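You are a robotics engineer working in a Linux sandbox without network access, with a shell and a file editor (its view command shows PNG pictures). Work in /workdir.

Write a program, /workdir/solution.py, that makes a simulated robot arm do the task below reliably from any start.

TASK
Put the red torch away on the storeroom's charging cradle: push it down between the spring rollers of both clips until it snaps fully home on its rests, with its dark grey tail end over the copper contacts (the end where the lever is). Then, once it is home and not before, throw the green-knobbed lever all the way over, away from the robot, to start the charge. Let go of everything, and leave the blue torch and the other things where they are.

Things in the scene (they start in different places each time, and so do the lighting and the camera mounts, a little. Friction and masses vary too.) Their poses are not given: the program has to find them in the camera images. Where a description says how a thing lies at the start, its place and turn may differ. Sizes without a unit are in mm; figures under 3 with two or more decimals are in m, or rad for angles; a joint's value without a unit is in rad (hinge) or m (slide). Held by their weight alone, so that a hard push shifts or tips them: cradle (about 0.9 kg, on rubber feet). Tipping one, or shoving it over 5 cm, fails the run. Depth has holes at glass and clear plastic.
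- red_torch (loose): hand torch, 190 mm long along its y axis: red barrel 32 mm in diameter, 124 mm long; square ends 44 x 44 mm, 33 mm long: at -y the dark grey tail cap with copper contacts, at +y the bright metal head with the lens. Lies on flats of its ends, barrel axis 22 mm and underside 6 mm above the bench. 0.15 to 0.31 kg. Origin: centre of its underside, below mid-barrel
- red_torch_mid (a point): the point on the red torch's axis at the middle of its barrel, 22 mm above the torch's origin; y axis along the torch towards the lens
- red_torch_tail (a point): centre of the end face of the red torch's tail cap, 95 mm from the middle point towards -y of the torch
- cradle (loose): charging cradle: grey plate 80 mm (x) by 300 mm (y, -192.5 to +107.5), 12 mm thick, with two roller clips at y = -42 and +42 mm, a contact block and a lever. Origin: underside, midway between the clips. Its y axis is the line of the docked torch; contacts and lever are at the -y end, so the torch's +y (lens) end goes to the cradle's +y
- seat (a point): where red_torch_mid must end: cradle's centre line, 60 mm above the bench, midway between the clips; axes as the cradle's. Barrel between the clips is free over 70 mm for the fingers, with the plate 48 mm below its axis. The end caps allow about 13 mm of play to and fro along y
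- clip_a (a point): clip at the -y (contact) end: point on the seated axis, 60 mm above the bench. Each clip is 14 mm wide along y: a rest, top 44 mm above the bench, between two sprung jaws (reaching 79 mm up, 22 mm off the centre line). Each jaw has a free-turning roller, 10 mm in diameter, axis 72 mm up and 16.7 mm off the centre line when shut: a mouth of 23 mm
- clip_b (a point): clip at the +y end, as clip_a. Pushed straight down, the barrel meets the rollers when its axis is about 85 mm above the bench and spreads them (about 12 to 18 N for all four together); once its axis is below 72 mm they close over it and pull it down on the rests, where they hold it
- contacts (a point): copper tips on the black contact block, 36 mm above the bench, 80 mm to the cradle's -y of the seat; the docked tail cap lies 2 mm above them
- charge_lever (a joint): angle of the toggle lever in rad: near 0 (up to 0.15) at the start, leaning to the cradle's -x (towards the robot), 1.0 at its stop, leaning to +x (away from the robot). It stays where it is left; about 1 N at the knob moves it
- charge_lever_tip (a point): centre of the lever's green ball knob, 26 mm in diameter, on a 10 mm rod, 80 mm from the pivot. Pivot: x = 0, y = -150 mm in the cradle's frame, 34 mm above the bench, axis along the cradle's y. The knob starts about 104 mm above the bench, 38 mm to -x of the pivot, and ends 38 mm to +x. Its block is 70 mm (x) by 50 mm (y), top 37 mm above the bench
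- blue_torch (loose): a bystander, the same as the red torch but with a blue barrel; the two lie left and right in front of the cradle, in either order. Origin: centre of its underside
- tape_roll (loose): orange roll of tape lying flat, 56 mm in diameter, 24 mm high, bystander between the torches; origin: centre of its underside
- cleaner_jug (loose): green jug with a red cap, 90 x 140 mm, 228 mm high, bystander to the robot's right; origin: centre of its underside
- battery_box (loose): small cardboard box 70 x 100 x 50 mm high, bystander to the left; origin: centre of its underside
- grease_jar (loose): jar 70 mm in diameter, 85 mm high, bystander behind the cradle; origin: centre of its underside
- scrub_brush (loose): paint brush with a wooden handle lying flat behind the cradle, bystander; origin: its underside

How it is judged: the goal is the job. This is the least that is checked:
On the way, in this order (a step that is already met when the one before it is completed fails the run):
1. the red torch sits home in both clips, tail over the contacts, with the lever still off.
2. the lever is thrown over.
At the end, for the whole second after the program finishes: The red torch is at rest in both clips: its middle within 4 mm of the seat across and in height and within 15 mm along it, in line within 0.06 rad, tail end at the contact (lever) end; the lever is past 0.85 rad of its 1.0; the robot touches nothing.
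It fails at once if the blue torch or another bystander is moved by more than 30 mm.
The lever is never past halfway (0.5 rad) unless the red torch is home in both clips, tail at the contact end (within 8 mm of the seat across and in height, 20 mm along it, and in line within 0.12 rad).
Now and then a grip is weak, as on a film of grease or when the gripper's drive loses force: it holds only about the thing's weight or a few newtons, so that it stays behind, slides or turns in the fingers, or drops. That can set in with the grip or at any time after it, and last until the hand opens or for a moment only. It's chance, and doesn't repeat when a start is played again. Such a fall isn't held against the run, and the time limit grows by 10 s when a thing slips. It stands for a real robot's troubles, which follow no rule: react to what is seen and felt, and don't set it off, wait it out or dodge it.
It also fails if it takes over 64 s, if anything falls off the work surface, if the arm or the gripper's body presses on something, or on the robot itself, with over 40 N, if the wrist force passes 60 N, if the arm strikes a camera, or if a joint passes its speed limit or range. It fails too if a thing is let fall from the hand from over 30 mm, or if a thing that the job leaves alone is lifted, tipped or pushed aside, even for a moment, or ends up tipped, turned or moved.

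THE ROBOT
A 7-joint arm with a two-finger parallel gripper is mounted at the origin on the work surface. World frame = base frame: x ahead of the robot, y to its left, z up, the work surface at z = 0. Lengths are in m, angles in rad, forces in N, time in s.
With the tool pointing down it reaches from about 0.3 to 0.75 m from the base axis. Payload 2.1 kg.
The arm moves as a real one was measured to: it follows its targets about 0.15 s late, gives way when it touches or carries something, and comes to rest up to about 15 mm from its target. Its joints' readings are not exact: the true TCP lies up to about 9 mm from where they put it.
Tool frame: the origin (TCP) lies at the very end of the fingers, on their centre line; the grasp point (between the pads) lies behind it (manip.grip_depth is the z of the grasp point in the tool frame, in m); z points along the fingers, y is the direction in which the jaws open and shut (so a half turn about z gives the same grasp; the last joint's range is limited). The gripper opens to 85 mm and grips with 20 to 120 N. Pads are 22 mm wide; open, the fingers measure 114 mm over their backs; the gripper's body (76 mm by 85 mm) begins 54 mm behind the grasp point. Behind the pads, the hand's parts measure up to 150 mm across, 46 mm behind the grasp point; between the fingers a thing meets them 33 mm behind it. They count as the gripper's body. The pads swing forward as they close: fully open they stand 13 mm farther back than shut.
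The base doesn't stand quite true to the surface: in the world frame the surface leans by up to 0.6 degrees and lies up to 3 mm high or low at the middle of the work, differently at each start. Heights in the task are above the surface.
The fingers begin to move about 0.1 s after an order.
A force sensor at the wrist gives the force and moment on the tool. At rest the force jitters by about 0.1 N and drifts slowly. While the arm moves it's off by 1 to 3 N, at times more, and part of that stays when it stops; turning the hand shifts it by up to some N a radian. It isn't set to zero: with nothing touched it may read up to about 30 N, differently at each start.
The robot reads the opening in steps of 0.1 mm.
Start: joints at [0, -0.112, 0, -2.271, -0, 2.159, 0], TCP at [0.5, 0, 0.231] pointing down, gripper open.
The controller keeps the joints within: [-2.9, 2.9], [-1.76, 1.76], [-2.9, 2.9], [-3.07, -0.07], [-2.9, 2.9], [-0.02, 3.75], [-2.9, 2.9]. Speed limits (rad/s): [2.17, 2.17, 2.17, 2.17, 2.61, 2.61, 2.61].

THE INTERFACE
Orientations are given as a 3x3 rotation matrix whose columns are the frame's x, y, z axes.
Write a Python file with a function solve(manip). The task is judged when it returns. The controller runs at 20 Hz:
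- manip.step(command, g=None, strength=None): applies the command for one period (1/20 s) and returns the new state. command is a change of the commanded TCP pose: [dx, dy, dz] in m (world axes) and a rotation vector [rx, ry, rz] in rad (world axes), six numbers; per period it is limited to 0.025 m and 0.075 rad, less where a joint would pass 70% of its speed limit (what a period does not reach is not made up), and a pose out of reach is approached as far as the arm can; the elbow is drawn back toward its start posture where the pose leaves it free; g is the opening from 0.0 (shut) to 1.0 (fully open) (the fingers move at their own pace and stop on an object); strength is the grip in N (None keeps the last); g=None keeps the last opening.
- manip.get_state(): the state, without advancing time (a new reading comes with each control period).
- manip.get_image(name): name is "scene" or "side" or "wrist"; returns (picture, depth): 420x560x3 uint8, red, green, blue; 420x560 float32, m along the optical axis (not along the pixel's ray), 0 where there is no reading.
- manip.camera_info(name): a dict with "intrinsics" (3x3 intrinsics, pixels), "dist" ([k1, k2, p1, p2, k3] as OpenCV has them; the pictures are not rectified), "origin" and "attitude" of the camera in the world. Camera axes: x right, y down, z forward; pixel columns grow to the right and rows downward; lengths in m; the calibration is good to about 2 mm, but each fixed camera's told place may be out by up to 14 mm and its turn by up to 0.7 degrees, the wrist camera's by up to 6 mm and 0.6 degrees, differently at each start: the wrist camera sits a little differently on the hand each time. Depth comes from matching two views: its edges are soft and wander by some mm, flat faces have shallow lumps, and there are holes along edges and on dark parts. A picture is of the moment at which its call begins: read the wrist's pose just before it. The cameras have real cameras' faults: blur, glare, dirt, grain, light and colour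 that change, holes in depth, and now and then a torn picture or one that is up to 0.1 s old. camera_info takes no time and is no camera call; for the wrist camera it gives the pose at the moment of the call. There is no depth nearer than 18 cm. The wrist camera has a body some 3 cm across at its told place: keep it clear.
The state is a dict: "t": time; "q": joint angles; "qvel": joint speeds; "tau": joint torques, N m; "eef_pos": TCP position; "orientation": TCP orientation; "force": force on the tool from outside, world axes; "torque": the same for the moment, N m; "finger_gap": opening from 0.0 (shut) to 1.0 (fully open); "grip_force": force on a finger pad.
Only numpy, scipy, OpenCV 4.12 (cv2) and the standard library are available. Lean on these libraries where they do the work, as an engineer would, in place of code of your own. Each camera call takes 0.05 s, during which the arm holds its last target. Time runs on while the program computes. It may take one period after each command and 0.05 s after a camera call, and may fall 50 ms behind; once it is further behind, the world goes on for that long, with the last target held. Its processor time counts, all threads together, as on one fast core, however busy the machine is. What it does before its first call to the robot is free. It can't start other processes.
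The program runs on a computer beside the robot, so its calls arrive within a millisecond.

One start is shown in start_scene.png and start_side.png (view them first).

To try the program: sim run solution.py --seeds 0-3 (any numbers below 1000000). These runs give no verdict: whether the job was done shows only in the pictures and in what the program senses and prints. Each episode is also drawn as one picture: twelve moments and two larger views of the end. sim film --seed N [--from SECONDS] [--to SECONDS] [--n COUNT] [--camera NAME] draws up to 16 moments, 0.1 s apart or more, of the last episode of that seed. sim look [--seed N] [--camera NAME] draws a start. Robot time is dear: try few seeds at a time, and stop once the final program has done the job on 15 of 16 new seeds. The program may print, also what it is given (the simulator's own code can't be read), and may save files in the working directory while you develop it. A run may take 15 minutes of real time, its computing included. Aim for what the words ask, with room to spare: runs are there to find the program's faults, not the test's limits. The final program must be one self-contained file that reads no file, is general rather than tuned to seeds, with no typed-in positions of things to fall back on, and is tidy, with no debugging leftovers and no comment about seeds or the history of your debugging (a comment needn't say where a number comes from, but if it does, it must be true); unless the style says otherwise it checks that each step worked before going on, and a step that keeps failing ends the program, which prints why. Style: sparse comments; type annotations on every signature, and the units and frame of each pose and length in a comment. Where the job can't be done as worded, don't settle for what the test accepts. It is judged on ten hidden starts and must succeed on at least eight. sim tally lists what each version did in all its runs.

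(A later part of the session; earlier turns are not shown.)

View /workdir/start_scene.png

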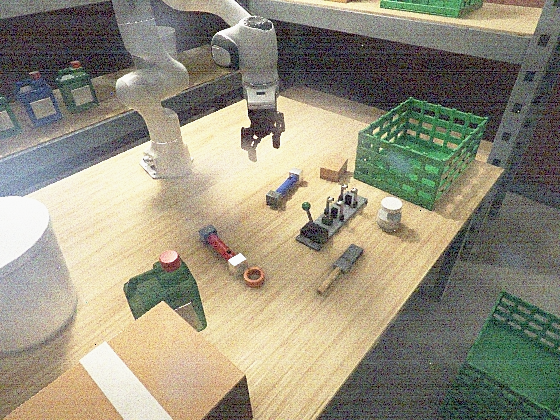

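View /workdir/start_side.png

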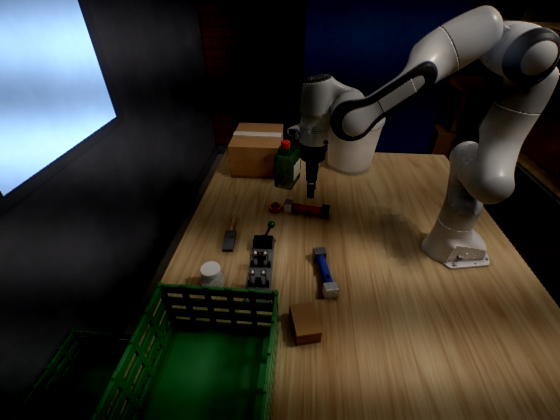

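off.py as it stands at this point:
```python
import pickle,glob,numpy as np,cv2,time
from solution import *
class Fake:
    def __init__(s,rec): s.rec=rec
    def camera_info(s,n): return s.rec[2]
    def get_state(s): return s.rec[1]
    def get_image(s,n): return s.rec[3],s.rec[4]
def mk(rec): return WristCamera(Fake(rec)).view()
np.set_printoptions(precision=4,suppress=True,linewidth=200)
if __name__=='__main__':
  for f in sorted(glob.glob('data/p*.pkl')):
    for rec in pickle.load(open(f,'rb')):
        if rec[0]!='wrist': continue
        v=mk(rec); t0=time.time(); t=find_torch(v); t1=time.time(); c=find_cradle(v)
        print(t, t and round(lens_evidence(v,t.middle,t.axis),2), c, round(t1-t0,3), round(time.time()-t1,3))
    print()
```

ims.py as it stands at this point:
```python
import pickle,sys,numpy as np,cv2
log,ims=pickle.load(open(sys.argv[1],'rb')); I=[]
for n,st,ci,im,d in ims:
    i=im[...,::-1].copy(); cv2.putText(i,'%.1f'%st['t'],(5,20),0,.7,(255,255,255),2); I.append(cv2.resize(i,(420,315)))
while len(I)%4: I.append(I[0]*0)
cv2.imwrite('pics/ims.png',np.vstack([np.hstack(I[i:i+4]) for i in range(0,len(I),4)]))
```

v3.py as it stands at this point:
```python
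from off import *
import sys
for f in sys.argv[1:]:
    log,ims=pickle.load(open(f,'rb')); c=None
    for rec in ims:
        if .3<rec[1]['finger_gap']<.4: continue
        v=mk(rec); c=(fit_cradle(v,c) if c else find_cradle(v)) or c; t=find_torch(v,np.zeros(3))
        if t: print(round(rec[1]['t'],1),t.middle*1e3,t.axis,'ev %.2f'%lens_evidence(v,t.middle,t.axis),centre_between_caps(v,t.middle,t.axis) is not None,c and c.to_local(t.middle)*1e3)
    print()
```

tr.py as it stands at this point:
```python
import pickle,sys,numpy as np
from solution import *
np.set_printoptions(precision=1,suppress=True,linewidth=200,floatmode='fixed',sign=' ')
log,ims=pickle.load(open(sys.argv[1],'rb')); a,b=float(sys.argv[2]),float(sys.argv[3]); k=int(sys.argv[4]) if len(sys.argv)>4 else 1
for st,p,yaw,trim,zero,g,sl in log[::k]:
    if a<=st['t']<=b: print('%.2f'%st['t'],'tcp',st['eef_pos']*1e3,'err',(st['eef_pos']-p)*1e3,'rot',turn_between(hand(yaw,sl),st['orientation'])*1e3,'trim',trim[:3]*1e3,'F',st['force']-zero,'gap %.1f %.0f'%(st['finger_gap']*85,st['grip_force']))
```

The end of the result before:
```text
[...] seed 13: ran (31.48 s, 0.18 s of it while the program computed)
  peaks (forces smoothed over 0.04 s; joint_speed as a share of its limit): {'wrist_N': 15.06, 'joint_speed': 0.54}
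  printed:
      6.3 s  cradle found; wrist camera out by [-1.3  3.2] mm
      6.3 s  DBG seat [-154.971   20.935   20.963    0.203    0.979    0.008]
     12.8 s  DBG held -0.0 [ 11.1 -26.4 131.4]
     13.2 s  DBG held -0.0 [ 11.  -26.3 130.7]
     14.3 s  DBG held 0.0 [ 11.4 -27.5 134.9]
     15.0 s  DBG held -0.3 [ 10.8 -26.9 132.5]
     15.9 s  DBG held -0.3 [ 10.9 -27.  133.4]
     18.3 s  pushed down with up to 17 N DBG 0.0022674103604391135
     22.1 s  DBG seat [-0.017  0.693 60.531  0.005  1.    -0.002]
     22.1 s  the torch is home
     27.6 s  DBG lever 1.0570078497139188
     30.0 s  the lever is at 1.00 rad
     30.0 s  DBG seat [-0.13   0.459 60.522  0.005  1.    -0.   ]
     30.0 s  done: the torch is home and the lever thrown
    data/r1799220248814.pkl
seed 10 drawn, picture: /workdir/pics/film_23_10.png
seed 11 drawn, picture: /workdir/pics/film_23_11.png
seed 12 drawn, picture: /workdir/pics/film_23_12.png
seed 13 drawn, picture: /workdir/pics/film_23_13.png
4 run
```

```bash
cd /workdir; cat > v4.py <<'E'
from off import *
import sys
for f in sys.argv[1:]:
    log,ims=pickle.load(open(f,'rb')); c=None; last=-9
    for rec in ims:
        if .3<rec[1]['finger_gap']<.4 : continue
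        v=mk(rec); c1=(fit_cradle(v,c) if c else find_cradle(v)); c=c1 or c
        if rec[1]['eef_pos'][2]>.22 or rec[1]['t']-last<1: continue
        last=rec[1]['t']
        t=find_torch(v,np.zeros(3)); L=c.to_local(v.points[(v.height>.066)&(v.height<.085)]); L=L[(abs(L[:,0])>.019)&(abs(L[:,0])<.035)]
        ys=[np.mean(np.percentile(L[abs(L[:,1]-y)<.016,1],[10,90]))-y for y in (-.042,.042)]; k=find_knob(v)
        print(round(rec[1]['t'],1),'yaw %.2f'%heading(rec[1]['orientation'][:,0]),c.origin*1e3,'%.3f'%c.yaw,'clips',np.round(np.array(ys)*1e3,1),'knob',k is not None and np.round(c.to_local(k)*1e3,1),t and np.round(c.to_local(t.middle)*1e3,1))
    print([ (l[0]['eef_pos']*1e3).round(1) for l in log if l[0]['grip_force']>50][-1])
E
python3 v4.py data/r*.pkl old/r1799219986845.pkl
```

```text
4.7 yaw -0.06 [716.9574  50.2598   0.8663] -0.058 clips [2.1 1.1] knob [ -36.8 -147.4  105.1] None
7.5 yaw 1.51 [710.8336  54.7284   0.2524] -0.054 clips [1.9 1.4] knob False None
24.1 yaw -0.05 [715.4358  50.4476   1.2656] -0.049 clips [2.3 1.2] knob [ -37.3 -147.1  105.1] [-0.4  1.7 60. ]
32.3 yaw -0.05 [716.1225  54.6285   0.911 ] -0.052 clips [-1.9 -3.1] knob [  37.5 -152.   104.1] [-0.7 -2.3 60.1]
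[712.   49.6  48.7]
3.5 yaw 0.25 [678.5111  93.4374   5.2791] 0.263 clips [ 0.6 -0.1] knob [ -32.8 -149.8  107.8] None
6.3 yaw -1.30 [681.4785  89.6046   5.5701] 0.263 clips [1.5 1.3] knob False [-157.8   20.3   22.2]
22.1 yaw 0.26 [676.5506  92.9627   5.1483] 0.270 clips [ 0.5 -0.4] knob [ -32.5 -150.1  108. ] [-0.   0.8 60.5]
30.0 yaw 0.26 [676.3882  93.3781   5.33  ] 0.273 clips [-0.1 -0.7] knob [  38.2 -150.2  104.9] [-0.   0.4 60.5]
[677.1  90.2  53.1]
3.4 yaw -0.08 [661.6479 112.4988   8.1972] -0.074 clips [1.1 0.4] knob [ -35.6 -149.   106.3] None
5.5 yaw -1.66 [662.0249 114.3787   8.5954] -0.075 clips [1.6 0.5] knob False None
25.9 yaw -0.07 [659.5582 113.1872   8.1613] -0.063 clips [0.8 0.7] knob [ -36.1 -149.3  106. ] [-0.1 -5.6 60.5]
33.9 yaw -0.07 [659.5764 113.2325   8.2687] -0.063 clips [0.8 0.8] knob [  38.1 -149.7  104.8] [-0.2 -5.6 60.4]
[662.3 112.6  55.5]
3.4 yaw -0.08 [615.3087  19.6505   2.5091] -0.081 clips [1.  0.2] knob [ -30.2 -148.8  108.3] None
5.5 yaw 1.50 [616.5095  27.8275   2.7396] -0.081 clips [1.5 0.7] knob False None
24.2 yaw -0.09 [613.7933  19.7964   2.674 ] -0.071 clips [1.5 1. ] knob [ -30.6 -148.3  108.3] [-0.2 -5.  60.2]
31.9 yaw -0.08 [614.1355  21.0726   2.4331] -0.075 clips [0.  0.5] knob [  38.1 -149.6  104.2] [-0.1 -6.3 60.3]
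[610.3  22.7  50.2]
6.1 yaw -0.06 [530.4281 103.9962   5.7054] -0.045 clips [0.3 0. ] knob [ -33.8 -150.   107.4] None
8.2 yaw -1.63 [527.5075 104.8845   5.7569] -0.046 clips [1.  0.7] knob False None
26.6 yaw -0.04 [528.1743 104.1361   5.7692] -0.034 clips [0.5 2.5] knob [ -33.5 -149.6  107.5] [ 0.1 -9.9 60.6]
34.0 yaw -0.04 [528.2439 104.2221   5.6515] -0.035 clips [0.4 2.8] knob [  38.4 -149.8  105.1] [ 0.1 -9.9 60.6]
[528.7 101.8  53.3]
```

```bash
cd /workdir; mv data/r*.pkl old/; cat > hook.py <<'E'
import os
def claim():
    for i,m in enumerate(open('modes.txt').read().split()):
        try: os.close(os.open('claim%d'%i,os.O_CREAT|os.O_EXCL)); return m
        except FileExistsError: pass
F=dict(mode=None,n=0,t0=None)
def FAULT(s,g,strength):
    if F['mode'] is None: F['mode']=claim(); print('MODE',F['mode'])
    st=s.m.get_state(); a=s.job.arm; c=s.job.cradle; m=F['mode']
    if F['t0'] is None and st['grip_force']>40 and st['finger_gap']>.2:
        L=c.to_local(st['eef_pos']); d=np.hypot(L[0],L[1]); F['n']+=1
        go={'stay':F['n']>3,'turn':F['n']>38,'near':d<.09,'over':d<.01,'perch':d<.01 and L[2]<.074,'low':d<.01 and L[2]<.1,'jolt':F['n']>30,'jolt2':d<.1}[m]
        if go: F['t0']=st['t']; print('FAULT at',st['t'])
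    if F['t0'] is not None:
        dt=st['t']-F['t0']
        if m.startswith('jolt'):
            if dt<.04: return 0.0318/.085,20
        elif m=='perch':
            if g>0: F['mode']='done'
            else: return .035/.085,strength
        elif m!='done' and dt<.4: return .042/.085,strength
    return g,strength
E
cat > inj.sh <<'E'
rm -f claim*; echo "$1" > modes.txt
python3 - <<'P'
open('dev.py','w').write(open('solution.py').read()+open('wrap_tail.py').read().replace('#HOOK',open('hook.py').read()))
P
sim run dev.py --seeds $2 | grep -v "DBG lever\|drawn"
E
bash inj.sh "stay turn near perch" 14-17
```

```text
seed 14: ran (51.96 s, 0.21 s of it while the program computed)
  peaks (forces smoothed over 0.04 s; joint_speed as a share of its limit): {'wrist_N': 11.94, 'joint_speed': 0.5}
  printed:
    MODE near
      6.2 s  cradle found; wrist camera out by [-3.3  1.2] mm
      6.2 s  DBG seat [-179.962  -66.187   19.564   -0.515    0.857    0.003]
     13.4 s  DBG held 0.4 [ 19.5 -25.3 135.5]
     14.1 s  DBG held 1.1 [ 19.9 -25.1 133.3]
    FAULT at 15.0083
     15.7 s  the torch shifted in the fingers: setting it down
     19.1 s  DBG seat [ 97.136 -12.891  30.142   0.224   0.975  -0.004]
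     19.1 s  DBG seat [ 97.136 -12.891  30.142   0.224   0.975  -0.004]
     26.5 s  the torch slipped out of the fingers
     31.4 s  DBG seat [102.616 -26.955  30.925  -0.166  -0.986   0.003]
     31.4 s  DBG seat [102.616 -26.955  30.925  -0.166  -0.986   0.003]
     38.6 s  DBG held 1.0 [  0.2 -25.6 135.5]
     42.0 s  DBG held 1.0 [  0.2 -25.3 133.4]
     42.9 s  DBG held 1.0 [  0.2 -25.2 132.2]
     43.7 s  DBG held 0.6 [ -0.1 -26.2 135.9]
     44.5 s  DBG held 0.7 [ -0.1 -26.1 135.2]
     46.6 s  pushed down with up to 17 N DBG 0.005523209961285094
    Traceback (most recent call last):
      File "/workdir/dev.py", line 972, in solve
        r.job=Job(r); r.job.run()
                      ~~~~~~~~~^^
      File "/workdir/dev.py", line 916, in run
        self.dock(torch)
        ~~~~~~~~~^^^^^^^
      File "/workdir/dev.py", line 864, in dock
        torch = self.relocate()
      File "/workdir/dev.py", line 828, in relocate
        self.measure_cradle()
        ~~~~~~~~~~~~~~~~~~~^^
      File "/workdir/dev.py", line 606, in measure_cradle
        raise Failure("the cradle's plate cannot be made out")
    program.Failure: the cradle's plate cannot be made out
    
    data/r1799220519388.pkl
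seed 15: ran (41.28 s, 0.28 s of it while the program computed)
  peaks (forces smoothed over 0.04 s; joint_speed as a share of its limit): {'wrist_N': 21.4, 'joint_speed': 0.51}
  printed:
    MODE turn
      5.6 s  cradle found; wrist camera out by [ 0.4 -6. ] mm
      5.6 s  DBG seat [-62.081 184.417  21.449  -0.972   0.233   0.008]
     12.6 s  DBG held 0.3 [ 11.3 -19.  138.3]
    FAULT at 13.275
     14.0 s  the torch shifted in the fingers: setting it down
     16.6 s  DBG seat [-65.152 170.437  29.827  -0.768   0.638  -0.056]
     16.6 s  DBG seat [-65.152 170.437  29.827  -0.768   0.638  -0.056]
     22.5 s  DBG held 0.3 [  8.7 -18.5 137.1]
     23.5 s  DBG held 0.7 [  9.1 -18.7 137.1]
     24.8 s  DBG held 0.3 [  8.8 -18.7 138.5]
     25.5 s  DBG held 0.3 [  8.9 -18.4 139. ]
     26.4 s  DBG held 0.3 [  8.7 -17.8 136. ]
     28.8 s  pushed down with up to 17 N DBG 0.0024002879764093155
     32.3 s  DBG seat [-0.456  0.33  60.002  0.009  1.     0.004]
     32.3 s  the torch is home
     39.8 s  the lever is at 0.99 rad
     39.8 s  DBG seat [-0.531  0.107 60.065  0.003  1.     0.003]
     39.8 s  done: the torch is home and the lever thrown
    data/r1799220458941.pkl
seed 16: ran (37.88 s, 0.23 s of it while the program computed)
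  peaks (forces smoothed over 0.04 s; joint_speed as a share of its limit): {'wrist_N': 17.78, 'joint_speed': 0.71}
  printed:
    MODE perch
      5.5 s  cradle found; wrist camera out by [-3.9 -1.7] mm
      5.5 s  DBG seat [ -50.033 -265.673   22.948   -0.967    0.255   -0.003]
     12.9 s  DBG held 0.7 [ 19.2 -22.9 135.7]
     14.4 s  DBG held 2.5 [ 21.1 -22.9 136.3]
     16.1 s  DBG held 2.1 [ 20.3 -22.2 133.5]
     16.8 s  DBG held 2.1 [ 20.5 -22.6 134.6]
     17.7 s  DBG held 2.1 [ 20.2 -21.9 132.8]
    FAULT at 18.6583
     19.8 s  pushed down with up to 9 N DBG -0.007297134895040094
     23.4 s  DBG seat [-0.406 -1.115 84.52   0.     1.     0.003]
     23.4 s  DBG seat [-0.406 -1.115 84.52   0.     1.     0.003]
     23.4 s  the torch is on the rollers but not home: pressing it
     26.8 s  pushed down with up to 51 N DBG -0.005710068844278535
     29.0 s  DBG seat [-0.105 -1.362 59.835  0.001  1.     0.001]
     29.0 s  the torch is home
     36.4 s  the lever is at 0.99 rad
     36.4 s  DBG seat [-0.242 -1.682 59.924 -0.001  1.     0.002]
     36.4 s  done: the torch is home and the lever thrown
    data/r1799220452711.pkl
seed 17: ran (52.23 s, 0.47 s of it while the program computed)
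  peaks (forces smoothed over 0.04 s; joint_speed as a share of its limit): {'wrist_N': 16.27, 'joint_speed': 0.62}
  printed:
    MODE stay
      5.7 s  cradle found; wrist camera out by [ 2.9 -1.5] mm
      5.7 s  DBG seat [-102.697  222.631   22.256    0.73    -0.683    0.005]
    FAULT at 13.1667
     13.9 s  the torch shifted in the fingers: setting it down
     16.7 s  DBG seat [-101.033  222.962   23.701    0.737   -0.676   -0.001]
     16.7 s  DBG seat [-101.033  222.962   23.701    0.737   -0.676   -0.001]
     22.5 s  the torch slipped out of the fingers
     25.3 s  DBG seat [-102.262  222.662   23.565    0.729   -0.685    0.005]
     25.3 s  DBG seat [-102.262  222.662   23.565    0.729   -0.685    0.005]
     31.3 s  DBG held 0.7 [  6.6 -22.8 135.8]
     34.0 s  DBG held -0.0 [  6.  -23.3 137.1]
     35.6 s  DBG held 0.3 [  6.4 -24.1 139.8]
     36.4 s  DBG held -0.0 [  5.9 -23.  136.3]
     37.2 s  DBG held -0.0 [  6.  -23.9 138.5]
     39.6 s  pushed down with up to 16 N DBG 0.002965015342807825
     43.1 s  DBG seat [-0.42  -4.033 60.155  0.01   1.     0.   ]
     43.1 s  the torch is home
     50.7 s  the lever is at 0.99 rad
     50.7 s  DBG seat [-0.318 -5.221 60.119  0.005  1.     0.002]
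     50.7 s  done: the torch is home and the lever thrown
    data/r1799220493492.pkl
4 run
```

```bash
cd /workdir; ls data; python3 ims.py data/r1799220519388.pkl; python3 v3.py data/r1799220519388.pkl; python3 tr.py data/r1799220519388.pkl 23.5 27 3; echo; python3 tr.py data/r1799220493492.pkl 20.5 22.6 2; echo;  python3 tr.py data/r1799220452711.pkl 25.6 27 1
```

View /workdir/pics/ims.png

```text
ident.pk
p1799218386730.pkl
p1799218387958.pkl
p1799218389977.pkl
p1799218390219.pkl
r1799220452711.pkl
r1799220458941.pkl
r1799220493492.pkl
r1799220519388.pkl
1.5 [ 454.8939 -212.8247   24.8464] [-0.65    0.7599  0.0035] ev 1.01 True [-181.3388  -69.4669   22.0064]
1.5 [ 454.326  -212.7345   24.958 ] [-0.6517  0.7585  0.0036] ev 0.97 True [-181.9143  -69.6182   22.1521]
6.2 [ 457.9853 -222.7879   27.2878] [-0.6494  0.7604  0.0076] ev 1.48 True [-179.9956  -72.7725   22.0056]
8.1 [ 455.0976 -215.928    26.0885] [-0.6454  0.7639 -0.0014] ev 0.75 True [-180.2108  -68.0089   22.0239]
19.1 [ 722.2911 -113.1785   35.195 ] [-0.0649 -0.9979  0.0041] ev 0.13 True [ 97.0186 -13.0268  30.1947]
19.2 [ 722.3856 -113.0267   35.1449] [-0.063  -0.998   0.0037] ev 0.10 True [ 97.0504 -12.9015  30.1337]
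21.7 [ 717.2146 -112.9025   35.4165] [-0.0648 -0.9979 -0.0024] ev 0.28 True [ 96.2342 -13.1548  30.2958]
29.4 [ 723.808  -124.8634   36.0357] [-0.0032 -1.      0.0028] ev 0.22 True [102.1217 -25.7289  30.7545]
31.4 [ 729.8936 -125.5689   36.078 ] [-0.0054 -1.     -0.001 ] ev 0.22 True [102.5449 -26.7978  30.7662]
31.4 [ 729.9884 -125.7116   36.2368] [-0.0026 -1.      0.0026] ev 0.25 True [102.6957 -26.8309  30.865 ]
33.9 [ 724.5331 -125.287    36.3089] [ 0.0022 -1.     -0.0005] ev 0.27 True [101.692  -26.7546  30.8651]
50.2 [ 623.3349 -114.4585   66.693 ] [-0.1589  0.9867 -0.033 ] ev 0.37 True [ 3.5219  0.0962 61.2492]
50.3 [ 623.3685 -114.5204   66.708 ] [-0.156   0.9873 -0.0308] ev 0.37 True [ 3.5452  0.0298 61.2642]
50.4 [ 623.4717 -114.3436   66.6933] [-0.161   0.9865 -0.0304] ev 0.33 True [ 3.6753  0.1879 61.2496]
50.5 [ 623.404  -114.5843   66.7111] [-0.1619  0.9863 -0.0301] ev 0.38 True [ 3.57   -0.039  61.2673]
50.6 [ 623.2998 -114.5701   66.6287] [-0.1609  0.9865 -0.0312] ev 0.31 True [ 3.4695 -0.0082 61.1849]

23.61 tcp [ 718.5 -133.0   76.7] err [ 1.2 -1.8  1.4] rot [ 0.2 -2.2 -6.6] trim [ 0.7 -1.1  2.8] F [ 1.7 -0.7  0.2] gap 44.0 0
23.76 tcp [ 718.2 -133.0   76.4] err [ 0.9 -1.8  2.1] rot [ 1.2 -1.7 -1.7] trim [ 0.4 -0.4  2.4] F [-0.4 -0.4  0.1] gap 44.0 0
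23.91 tcp [ 717.3 -128.0   74.4] err [-0.0  3.2  5.3] rot [  1.3   2.6  11.1] trim [ 0.2 -0.4  2.3] F [-0.3  1.1  0.7] gap 44.0 0
24.06 tcp [ 714.3 -130.6   69.3] err [-3.0  0.6  8.3] rot [-1.4  8.0 -0.3] trim [ 0.3 -0.7  2.3] F [-0.6  0.3 -0.3] gap 44.0 0
24.21 tcp [ 714.4 -133.4   61.8] err [-2.9 -2.2 10.5] rot [-2.3  6.1 -4.9] trim [ 0.5 -0.6  2.2] F [-0.7  0.8 -0.3] gap 44.0 0
24.36 tcp [ 715.0 -132.0   51.7] err [-2.3 -0.8 10.7] rot [-1.6  5.2  2.8] trim [ 0.6 -0.5  2.2] F [-1.2 -0.1  0.7] gap 44.0 0
24.51 tcp [ 715.1 -131.1   40.8] err [-2.2  0.1  9.2] rot [ 1.4  4.5 -0.8] trim [ 0.7 -0.5  2.2] F [-0.7  0.4  0.1] gap 44.0 0
24.66 tcp [ 715.0 -130.9   31.2] err [-2.3  0.3  6.8] rot [ 2.3  3.9 -2.1] trim [ 0.9 -0.5  2.2] F [ 0.0 -0.7 -0.1] gap 44.0 0
24.81 tcp [ 715.3 -129.2   24.1] err [-2.0  2.0  3.5] rot [ 1.7  3.1  0.4] trim [ 1.2 -0.6  2.3] F [-0.8  0.2 -0.0] gap 44.0 0
24.96 tcp [ 715.5 -130.0   20.8] err [-1.8  1.2  0.5] rot [-0.1  2.1  0.1] trim [ 1.6 -1.1  2.3] F [-0.4  0.4 -0.0] gap 44.0 0
25.11 tcp [ 716.4 -132.1   21.6] err [-0.9 -0.9  1.3] rot [-2.4  0.0 -1.8] trim [ 2.0 -1.3  2.2] F [-0.3  0.1  0.0] gap 44.0 0
25.26 tcp [ 717.6 -132.4   22.8] err [ 0.3 -1.2  2.4] rot [-2.9 -2.7 -1.8] trim [ 2.0 -1.3  2.2] F [-2.2  0.7  2.1] gap 30.9 24
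25.41 tcp [ 718.1 -132.5   23.1] err [ 0.7 -1.3  2.8] rot [-2.9 -3.5 -1.3] trim [ 2.0 -1.3  2.2] F [-0.6  0.1  1.0] gap 29.5 79
25.61 tcp [ 718.1 -132.5   23.1] err [ 0.8 -1.3 -4.8] rot [-2.8 -3.6 -1.4] trim [ 1.9 -1.1  1.9] F [-0.7  0.2 -1.2] gap 30.5 40
25.76 tcp [ 718.9 -132.5   26.3] err [  1.6  -1.3 -33.1] rot [-1.9 -4.3 -2.5] trim [ 1.9 -1.1  1.8] F [-1.5  0.1 -3.8] gap 30.9 24
25.91 tcp [ 722.8 -133.3   53.5] err [  5.5  -2.1 -43.9] rot [ -1.9 -10.0  -2.3] trim [ 1.9 -1.1  1.8] F [ 0.1  0.9 -3.6] gap 30.9 20
26.06 tcp [ 724.4 -133.6  101.3] err [  7.0  -2.4 -17.3] rot [ -2.2 -14.8  -2.2] trim [ 1.8 -1.0  1.9] F [-0.7 -0.0  1.3] gap 15.2 0
26.21 tcp [ 720.1 -132.5  131.2] err [ 2.8 -1.3 12.7] rot [-1.5 -9.5 -2.6] trim [ 1.2 -0.8  0.9] F [-0.4  0.3  3.3] gap 0.0 0
26.36 tcp [ 715.3 -129.6  122.3] err [-2.0  1.6  3.8] rot [ 1.2  5.4  0.3] trim [ 0.7 -0.7 -2.6] F [-0.6  0.2  0.2] gap 0.0 0
26.51 tcp [ 714.9 -130.4  110.3] err [-2.4  0.8 -8.2] rot [ 0.9  8.4 -0.7] trim [ 1.5 -1.2 -2.2] F [-1.0 -0.2 -1.5] gap 0.0 0
26.66 tcp [ 718.6 -132.8  113.9] err [ 1.3 -1.6 -4.6] rot [-2.4 -1.5 -1.7] trim [ 1.5 -1.2 -2.2] F [-0.3  0.2  0.2] gap 5.9 0
26.81 tcp [ 719.9 -133.1  116.4] err [ 2.6 -1.9 -2.1] rot [-2.7 -3.6 -1.9] trim [ 1.5 -1.2 -2.2] F [-0.8  0.1 -0.4] gap 28.1 0
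26.96 tcp [ 718.9 -132.9  115.8] err [ 1.6 -1.7 -2.8] rot [-2.1 -0.6 -2.0] trim [ 1.5 -1.2 -2.2] F [-1.4  0.0 -0.2] gap 50.4 0

20.57 tcp [ 451.6  171.3   39.1] err [-3.1 -0.0 11.0] rot [ 1.9  5.0  0.8] trim [ 0.2  0.8  2.9] F [ 0.3 -0.1  0.1] gap 56.0 0
20.67 tcp [ 451.4  171.4   32.4] err [-3.3  0.0  9.4] rot [ 2.3  4.7  0.9] trim [ 0.3  0.8  2.9] F [ 0.1  0.4  0.2] gap 56.0 0
20.77 tcp [ 451.3  171.4   26.6] err [-3.4  0.0  7.4] rot [ 2.6  4.1  1.2] trim [ 0.5  0.8  2.8] F [ 0.6  0.1  0.2] gap 56.0 0
20.87 tcp [ 451.5  171.5   22.0] err [-3.2  0.1  5.0] rot [ 2.8  3.5  1.4] trim [ 0.8  0.8  2.7] F [-0.3 -0.3 -0.1] gap 56.0 0
20.97 tcp [ 452.0  171.7   19.0] err [-2.7  0.4  2.2] rot [ 3.1  2.7  1.6] trim [ 1.3  0.7  2.5] F [ 0.1 -0.2  0.0] gap 56.0 0
21.07 tcp [ 452.7  172.0   17.5] err [-1.9  0.6  0.7] rot [ 3.3  1.9  1.6] trim [ 1.8  0.7  2.3] F [ 0.4 -0.1  0.1] gap 56.0 0
21.17 tcp [ 453.6  172.3   17.5] err [-1.1  0.9  0.7] rot [ 3.4  0.9  1.5] trim [ 2.0  0.6  2.2] F [ 0.6 -0.5 -0.1] gap 56.0 0
21.27 tcp [ 454.5  172.7   18.0] err [-0.2  1.3  1.2] rot [ 4.0 -0.6  1.4] trim [ 2.0  0.6  2.2] F [ 0.3 -0.2 -0.0] gap 50.1 0
21.37 tcp [ 454.8  172.7   18.2] err [ 0.1  1.4  1.4] rot [ 4.1 -1.0  1.3] trim [ 2.0  0.6  2.2] F [ 2.2  3.5  2.4] gap 35.4 2
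21.47 tcp [ 455.4  173.0   18.9] err [ 0.7  1.7  2.1] rot [ 4.2 -2.1  1.7] trim [ 2.0  0.6  2.2] F [-1.8  0.1  8.4] gap 29.2 81
21.57 tcp [ 455.4  173.1   19.0] err [ 0.7  1.7  2.2] rot [ 4.2 -2.2  1.8] trim [ 2.0  0.6  2.2] F [-0.6 -0.3  3.2] gap 29.2 80
21.72 tcp [ 455.2  173.0   18.6] err [ 0.5  1.6 -4.2] rot [ 3.8 -1.6  2.0] trim [ 1.9  0.4  1.9] F [ 0.9  0.2 -0.8] gap 31.2 14
21.82 tcp [ 455.3  173.0   19.0] err [  0.7   1.7 -19.7] rot [ 3.9 -2.0  1.9] trim [ 1.9  0.3  1.9] F [-0.4 -0.5 -1.7] gap 31.4 11
21.92 tcp [ 455.9  172.6   24.2] err [  1.2   1.6 -36.3] rot [ 3.4 -1.9  1.0] trim [ 1.9  0.3  1.9] F [-0.8 -0.2 -2.8] gap 31.4 10
22.02 tcp [ 457.9  172.0   40.3] err [  3.2   1.7 -43.6] rot [ 2.3 -2.2 -0.7] trim [ 1.9  0.3  1.9] F [-1.1  0.1 -3.0] gap 23.3 0
22.12 tcp [ 462.0  173.0   66.6] err [  7.3   2.6 -17.4] rot [  4.2 -10.1  -1.2] trim [ 1.8  0.3  2.0] F [ 1.2  1.0  0.5] gap 7.2 0
22.22 tcp [ 461.6  172.6   88.1] err [ 6.9  2.3  4.1] rot [  4.7 -13.8  -1.2] trim [ 0.9 -0.0  2.6] F [ 0.8  0.2  3.0] gap 0.0 0
22.32 tcp [ 457.5  171.0   93.5] err [ 2.9  0.7  9.6] rot [  2.9 -10.0  -1.2] trim [-0.3 -0.4  1.3] F [-0.5 -0.2  1.9] gap 0.0 0
22.42 tcp [ 452.1  169.0   88.6] err [-2.6 -1.3  4.7] rot [-1.1  0.9 -1.1] trim [-0.6 -0.5 -0.4] F [-1.0 -0.3  0.4] gap 0.0 0
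22.52 tcp [ 449.8  168.2   83.0] err [-4.8 -2.1 -0.9] rot [-3.1  6.7 -1.2] trim [ 0.1 -0.1 -1.0] F [-0.2 -0.4  0.2] gap 0.0 0

25.61 tcp [ 506.3  134.7  120.5] err [-2.6 -0.6  6.9] rot [-0.1  2.0  1.3] trim [ 0.5 -1.3  2.9] F [ 0.1  0.4  0.7] gap 0.0 0
25.66 tcp [ 506.8  134.8  118.9] err [-2.1 -0.5  7.0] rot [ 0.2  1.2  1.0] trim [ 0.7 -1.3  2.9] F [-0.1  0.1  0.4] gap 0.0 0
25.71 tcp [ 507.2  134.8  117.1] err [-1.7 -0.5  7.0] rot [ 0.4  0.9  0.4] trim [ 0.7 -1.2  2.8] F [ 0.3  0.1  1.0] gap 0.0 0
25.76 tcp [ 507.5  134.6  115.2] err [-1.3 -0.7  6.8] rot [ 0.5  1.0 -0.6] trim [ 0.8 -1.2  2.7] F [ 0.2  0.3  1.1] gap 0.0 0
25.81 tcp [ 507.7  134.4  113.2] err [-1.2 -0.9  6.6] rot [ 0.5  1.5 -1.1] trim [ 0.9 -1.2  2.6] F [-0.3  0.1  0.3] gap 0.0 0
25.86 tcp [ 507.7  134.4  111.3] err [-1.1 -0.8  6.4] rot [ 0.5  2.2 -1.2] trim [ 0.9 -1.1  2.6] F [ 0.6  0.4  0.0] gap 0.0 0
25.91 tcp [ 507.8  134.6  109.3] err [-1.1 -0.6  6.2] rot [ 0.5  2.8 -0.9] trim [ 1.0 -1.1  2.5] F [ 0.2 -0.2  0.5] gap 0.0 0
25.96 tcp [ 507.7  134.9  107.3] err [-1.2 -0.3  5.9] rot [ 0.4  3.3 -0.2] trim [ 1.0 -1.1  2.5] F [ 0.1  0.7  0.3] gap 0.0 0
26.01 tcp [ 507.7  135.2  105.6] err [-1.1 -0.1  5.9] rot [ 0.2  3.0  0.8] trim [ 1.1 -1.1  2.5] F [-1.7 -1.4 11.3] gap 0.0 7
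26.06 tcp [ 508.2  135.1  105.6] err [-0.6 -0.2  7.7] rot [-0.3  1.3  1.5] trim [ 1.1 -1.1  2.5] F [-1.2 -0.7  8.7] gap 0.0 4
26.11 tcp [ 508.4  135.0  105.6] err [-0.5 -0.2  9.5] rot [-0.2  0.7  1.5] trim [ 1.1 -1.1  2.5] F [-1.6 -0.4  9.0] gap 0.0 4
26.16 tcp [ 508.4  135.0  105.5] err [-0.4 -0.3 11.2] rot [-0.2  0.3  1.1] trim [ 1.1 -1.1  2.5] F [-1.7  0.1 10.6] gap 0.0 5
26.21 tcp [ 508.4  135.0  105.4] err [-0.3 -0.3 12.7] rot [ 0.1 -0.7 -0.2] trim [ 1.1 -1.1  2.5] F [-1.8 -0.1 11.9] gap 0.0 6
26.26 tcp [ 508.7  135.0  105.2] err [-0.0 -0.3 14.3] rot [ 0.4 -2.2 -1.3] trim [ 1.1 -1.1  2.5] F [-1.3 -0.4 12.8] gap 0.0 6
26.31 tcp [ 508.9  135.0  105.0] err [ 0.3 -0.3 15.9] rot [ 0.9 -4.2 -1.6] trim [ 1.1 -1.1  2.5] F [-1.1 -0.1 13.4] gap 0.0 7
26.36 tcp [ 509.2  135.0  104.7] err [ 0.5 -0.3 17.4] rot [ 1.5 -6.4 -1.7] trim [ 1.1 -1.1  2.5] F [-0.7 -0.4 13.7] gap 0.0 7
26.41 tcp [ 509.5  135.0  104.4] err [ 0.8 -0.3 18.8] rot [ 2.2 -8.8 -1.8] trim [ 1.1 -1.1  2.5] F [-0.8 -0.4 14.1] gap 0.0 7
26.46 tcp [ 509.6  134.9  103.8] err [ 1.0 -0.4 20.0] rot [  2.4 -10.7  -1.7] trim [ 1.1 -1.1  2.5] F [-0.7 -0.6 14.1] gap 0.0 7
26.51 tcp [ 509.9  134.6  102.9] err [ 1.2 -0.6 20.8] rot [  2.3 -12.5  -1.5] trim [ 1.1 -1.1  2.5] F [-0.6 -0.9 13.6] gap 0.0 7
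26.56 tcp [ 510.2  134.3  101.4] err [ 1.5 -1.0 21.0] rot [  1.9 -13.6  -1.1] trim [ 1.1 -1.1  2.5] F [ 0.2 -1.0 11.9] gap 0.0 6
26.61 tcp [ 510.2  133.7   99.0] err [ 1.5 -1.6 20.4] rot [  1.1 -12.9  -1.2] trim [ 1.1 -1.1  2.5] F [ 0.2 -2.6  8.9] gap -0.0 4
26.66 tcp [ 509.7  132.5   95.2] err [ 1.0 -2.8 18.3] rot [-0.4 -9.4 -2.5] trim [ 1.1 -1.1  2.5] F [-2.2  2.3  9.2] gap -0.0 5
26.71 tcp [ 509.1  132.6   90.8] err [ 0.6 -2.6 15.7] rot [-0.8 -6.5 -2.0] trim [ 1.1 -1.1  2.5] F [-0.2  0.8  3.2] gap 0.0 1
26.76 tcp [ 508.1  133.2   85.6] err [-0.4 -2.1 12.3] rot [-1.4 -2.3 -0.7] trim [ 1.1 -1.1  2.5] F [ 0.7  0.3  0.7] gap 0.0 0
26.81 tcp [ 507.6  133.8   80.4] err [-1.0 -1.4  8.8] rot [-1.7  0.5  0.4] trim [ 1.1 -1.1  2.5] F [-9.9 -6.1 51.4] gap 0.0 32
26.86 tcp [ 509.4  133.5   81.1] err [ 0.9 -1.8  9.4] rot [-1.0 -3.3 -1.0] trim [ 1.1 -1.1  2.5] F [-1.0  1.0  9.2] gap -0.0 4
26.91 tcp [ 509.3  133.7   81.0] err [ 0.7 -1.6  9.3] rot [-1.1 -3.1 -0.6] trim [ 1.1 -1.1  2.5] F [-2.4 -1.9 11.1] gap 0.0 5
26.96 tcp [ 509.3  133.6   80.9] err [ 0.6 -1.3  7.4] rot [-1.1 -3.1 -0.7] trim [ 1.1 -1.1  2.5] F [-2.5 -0.8 11.6] gap -0.0 5
```

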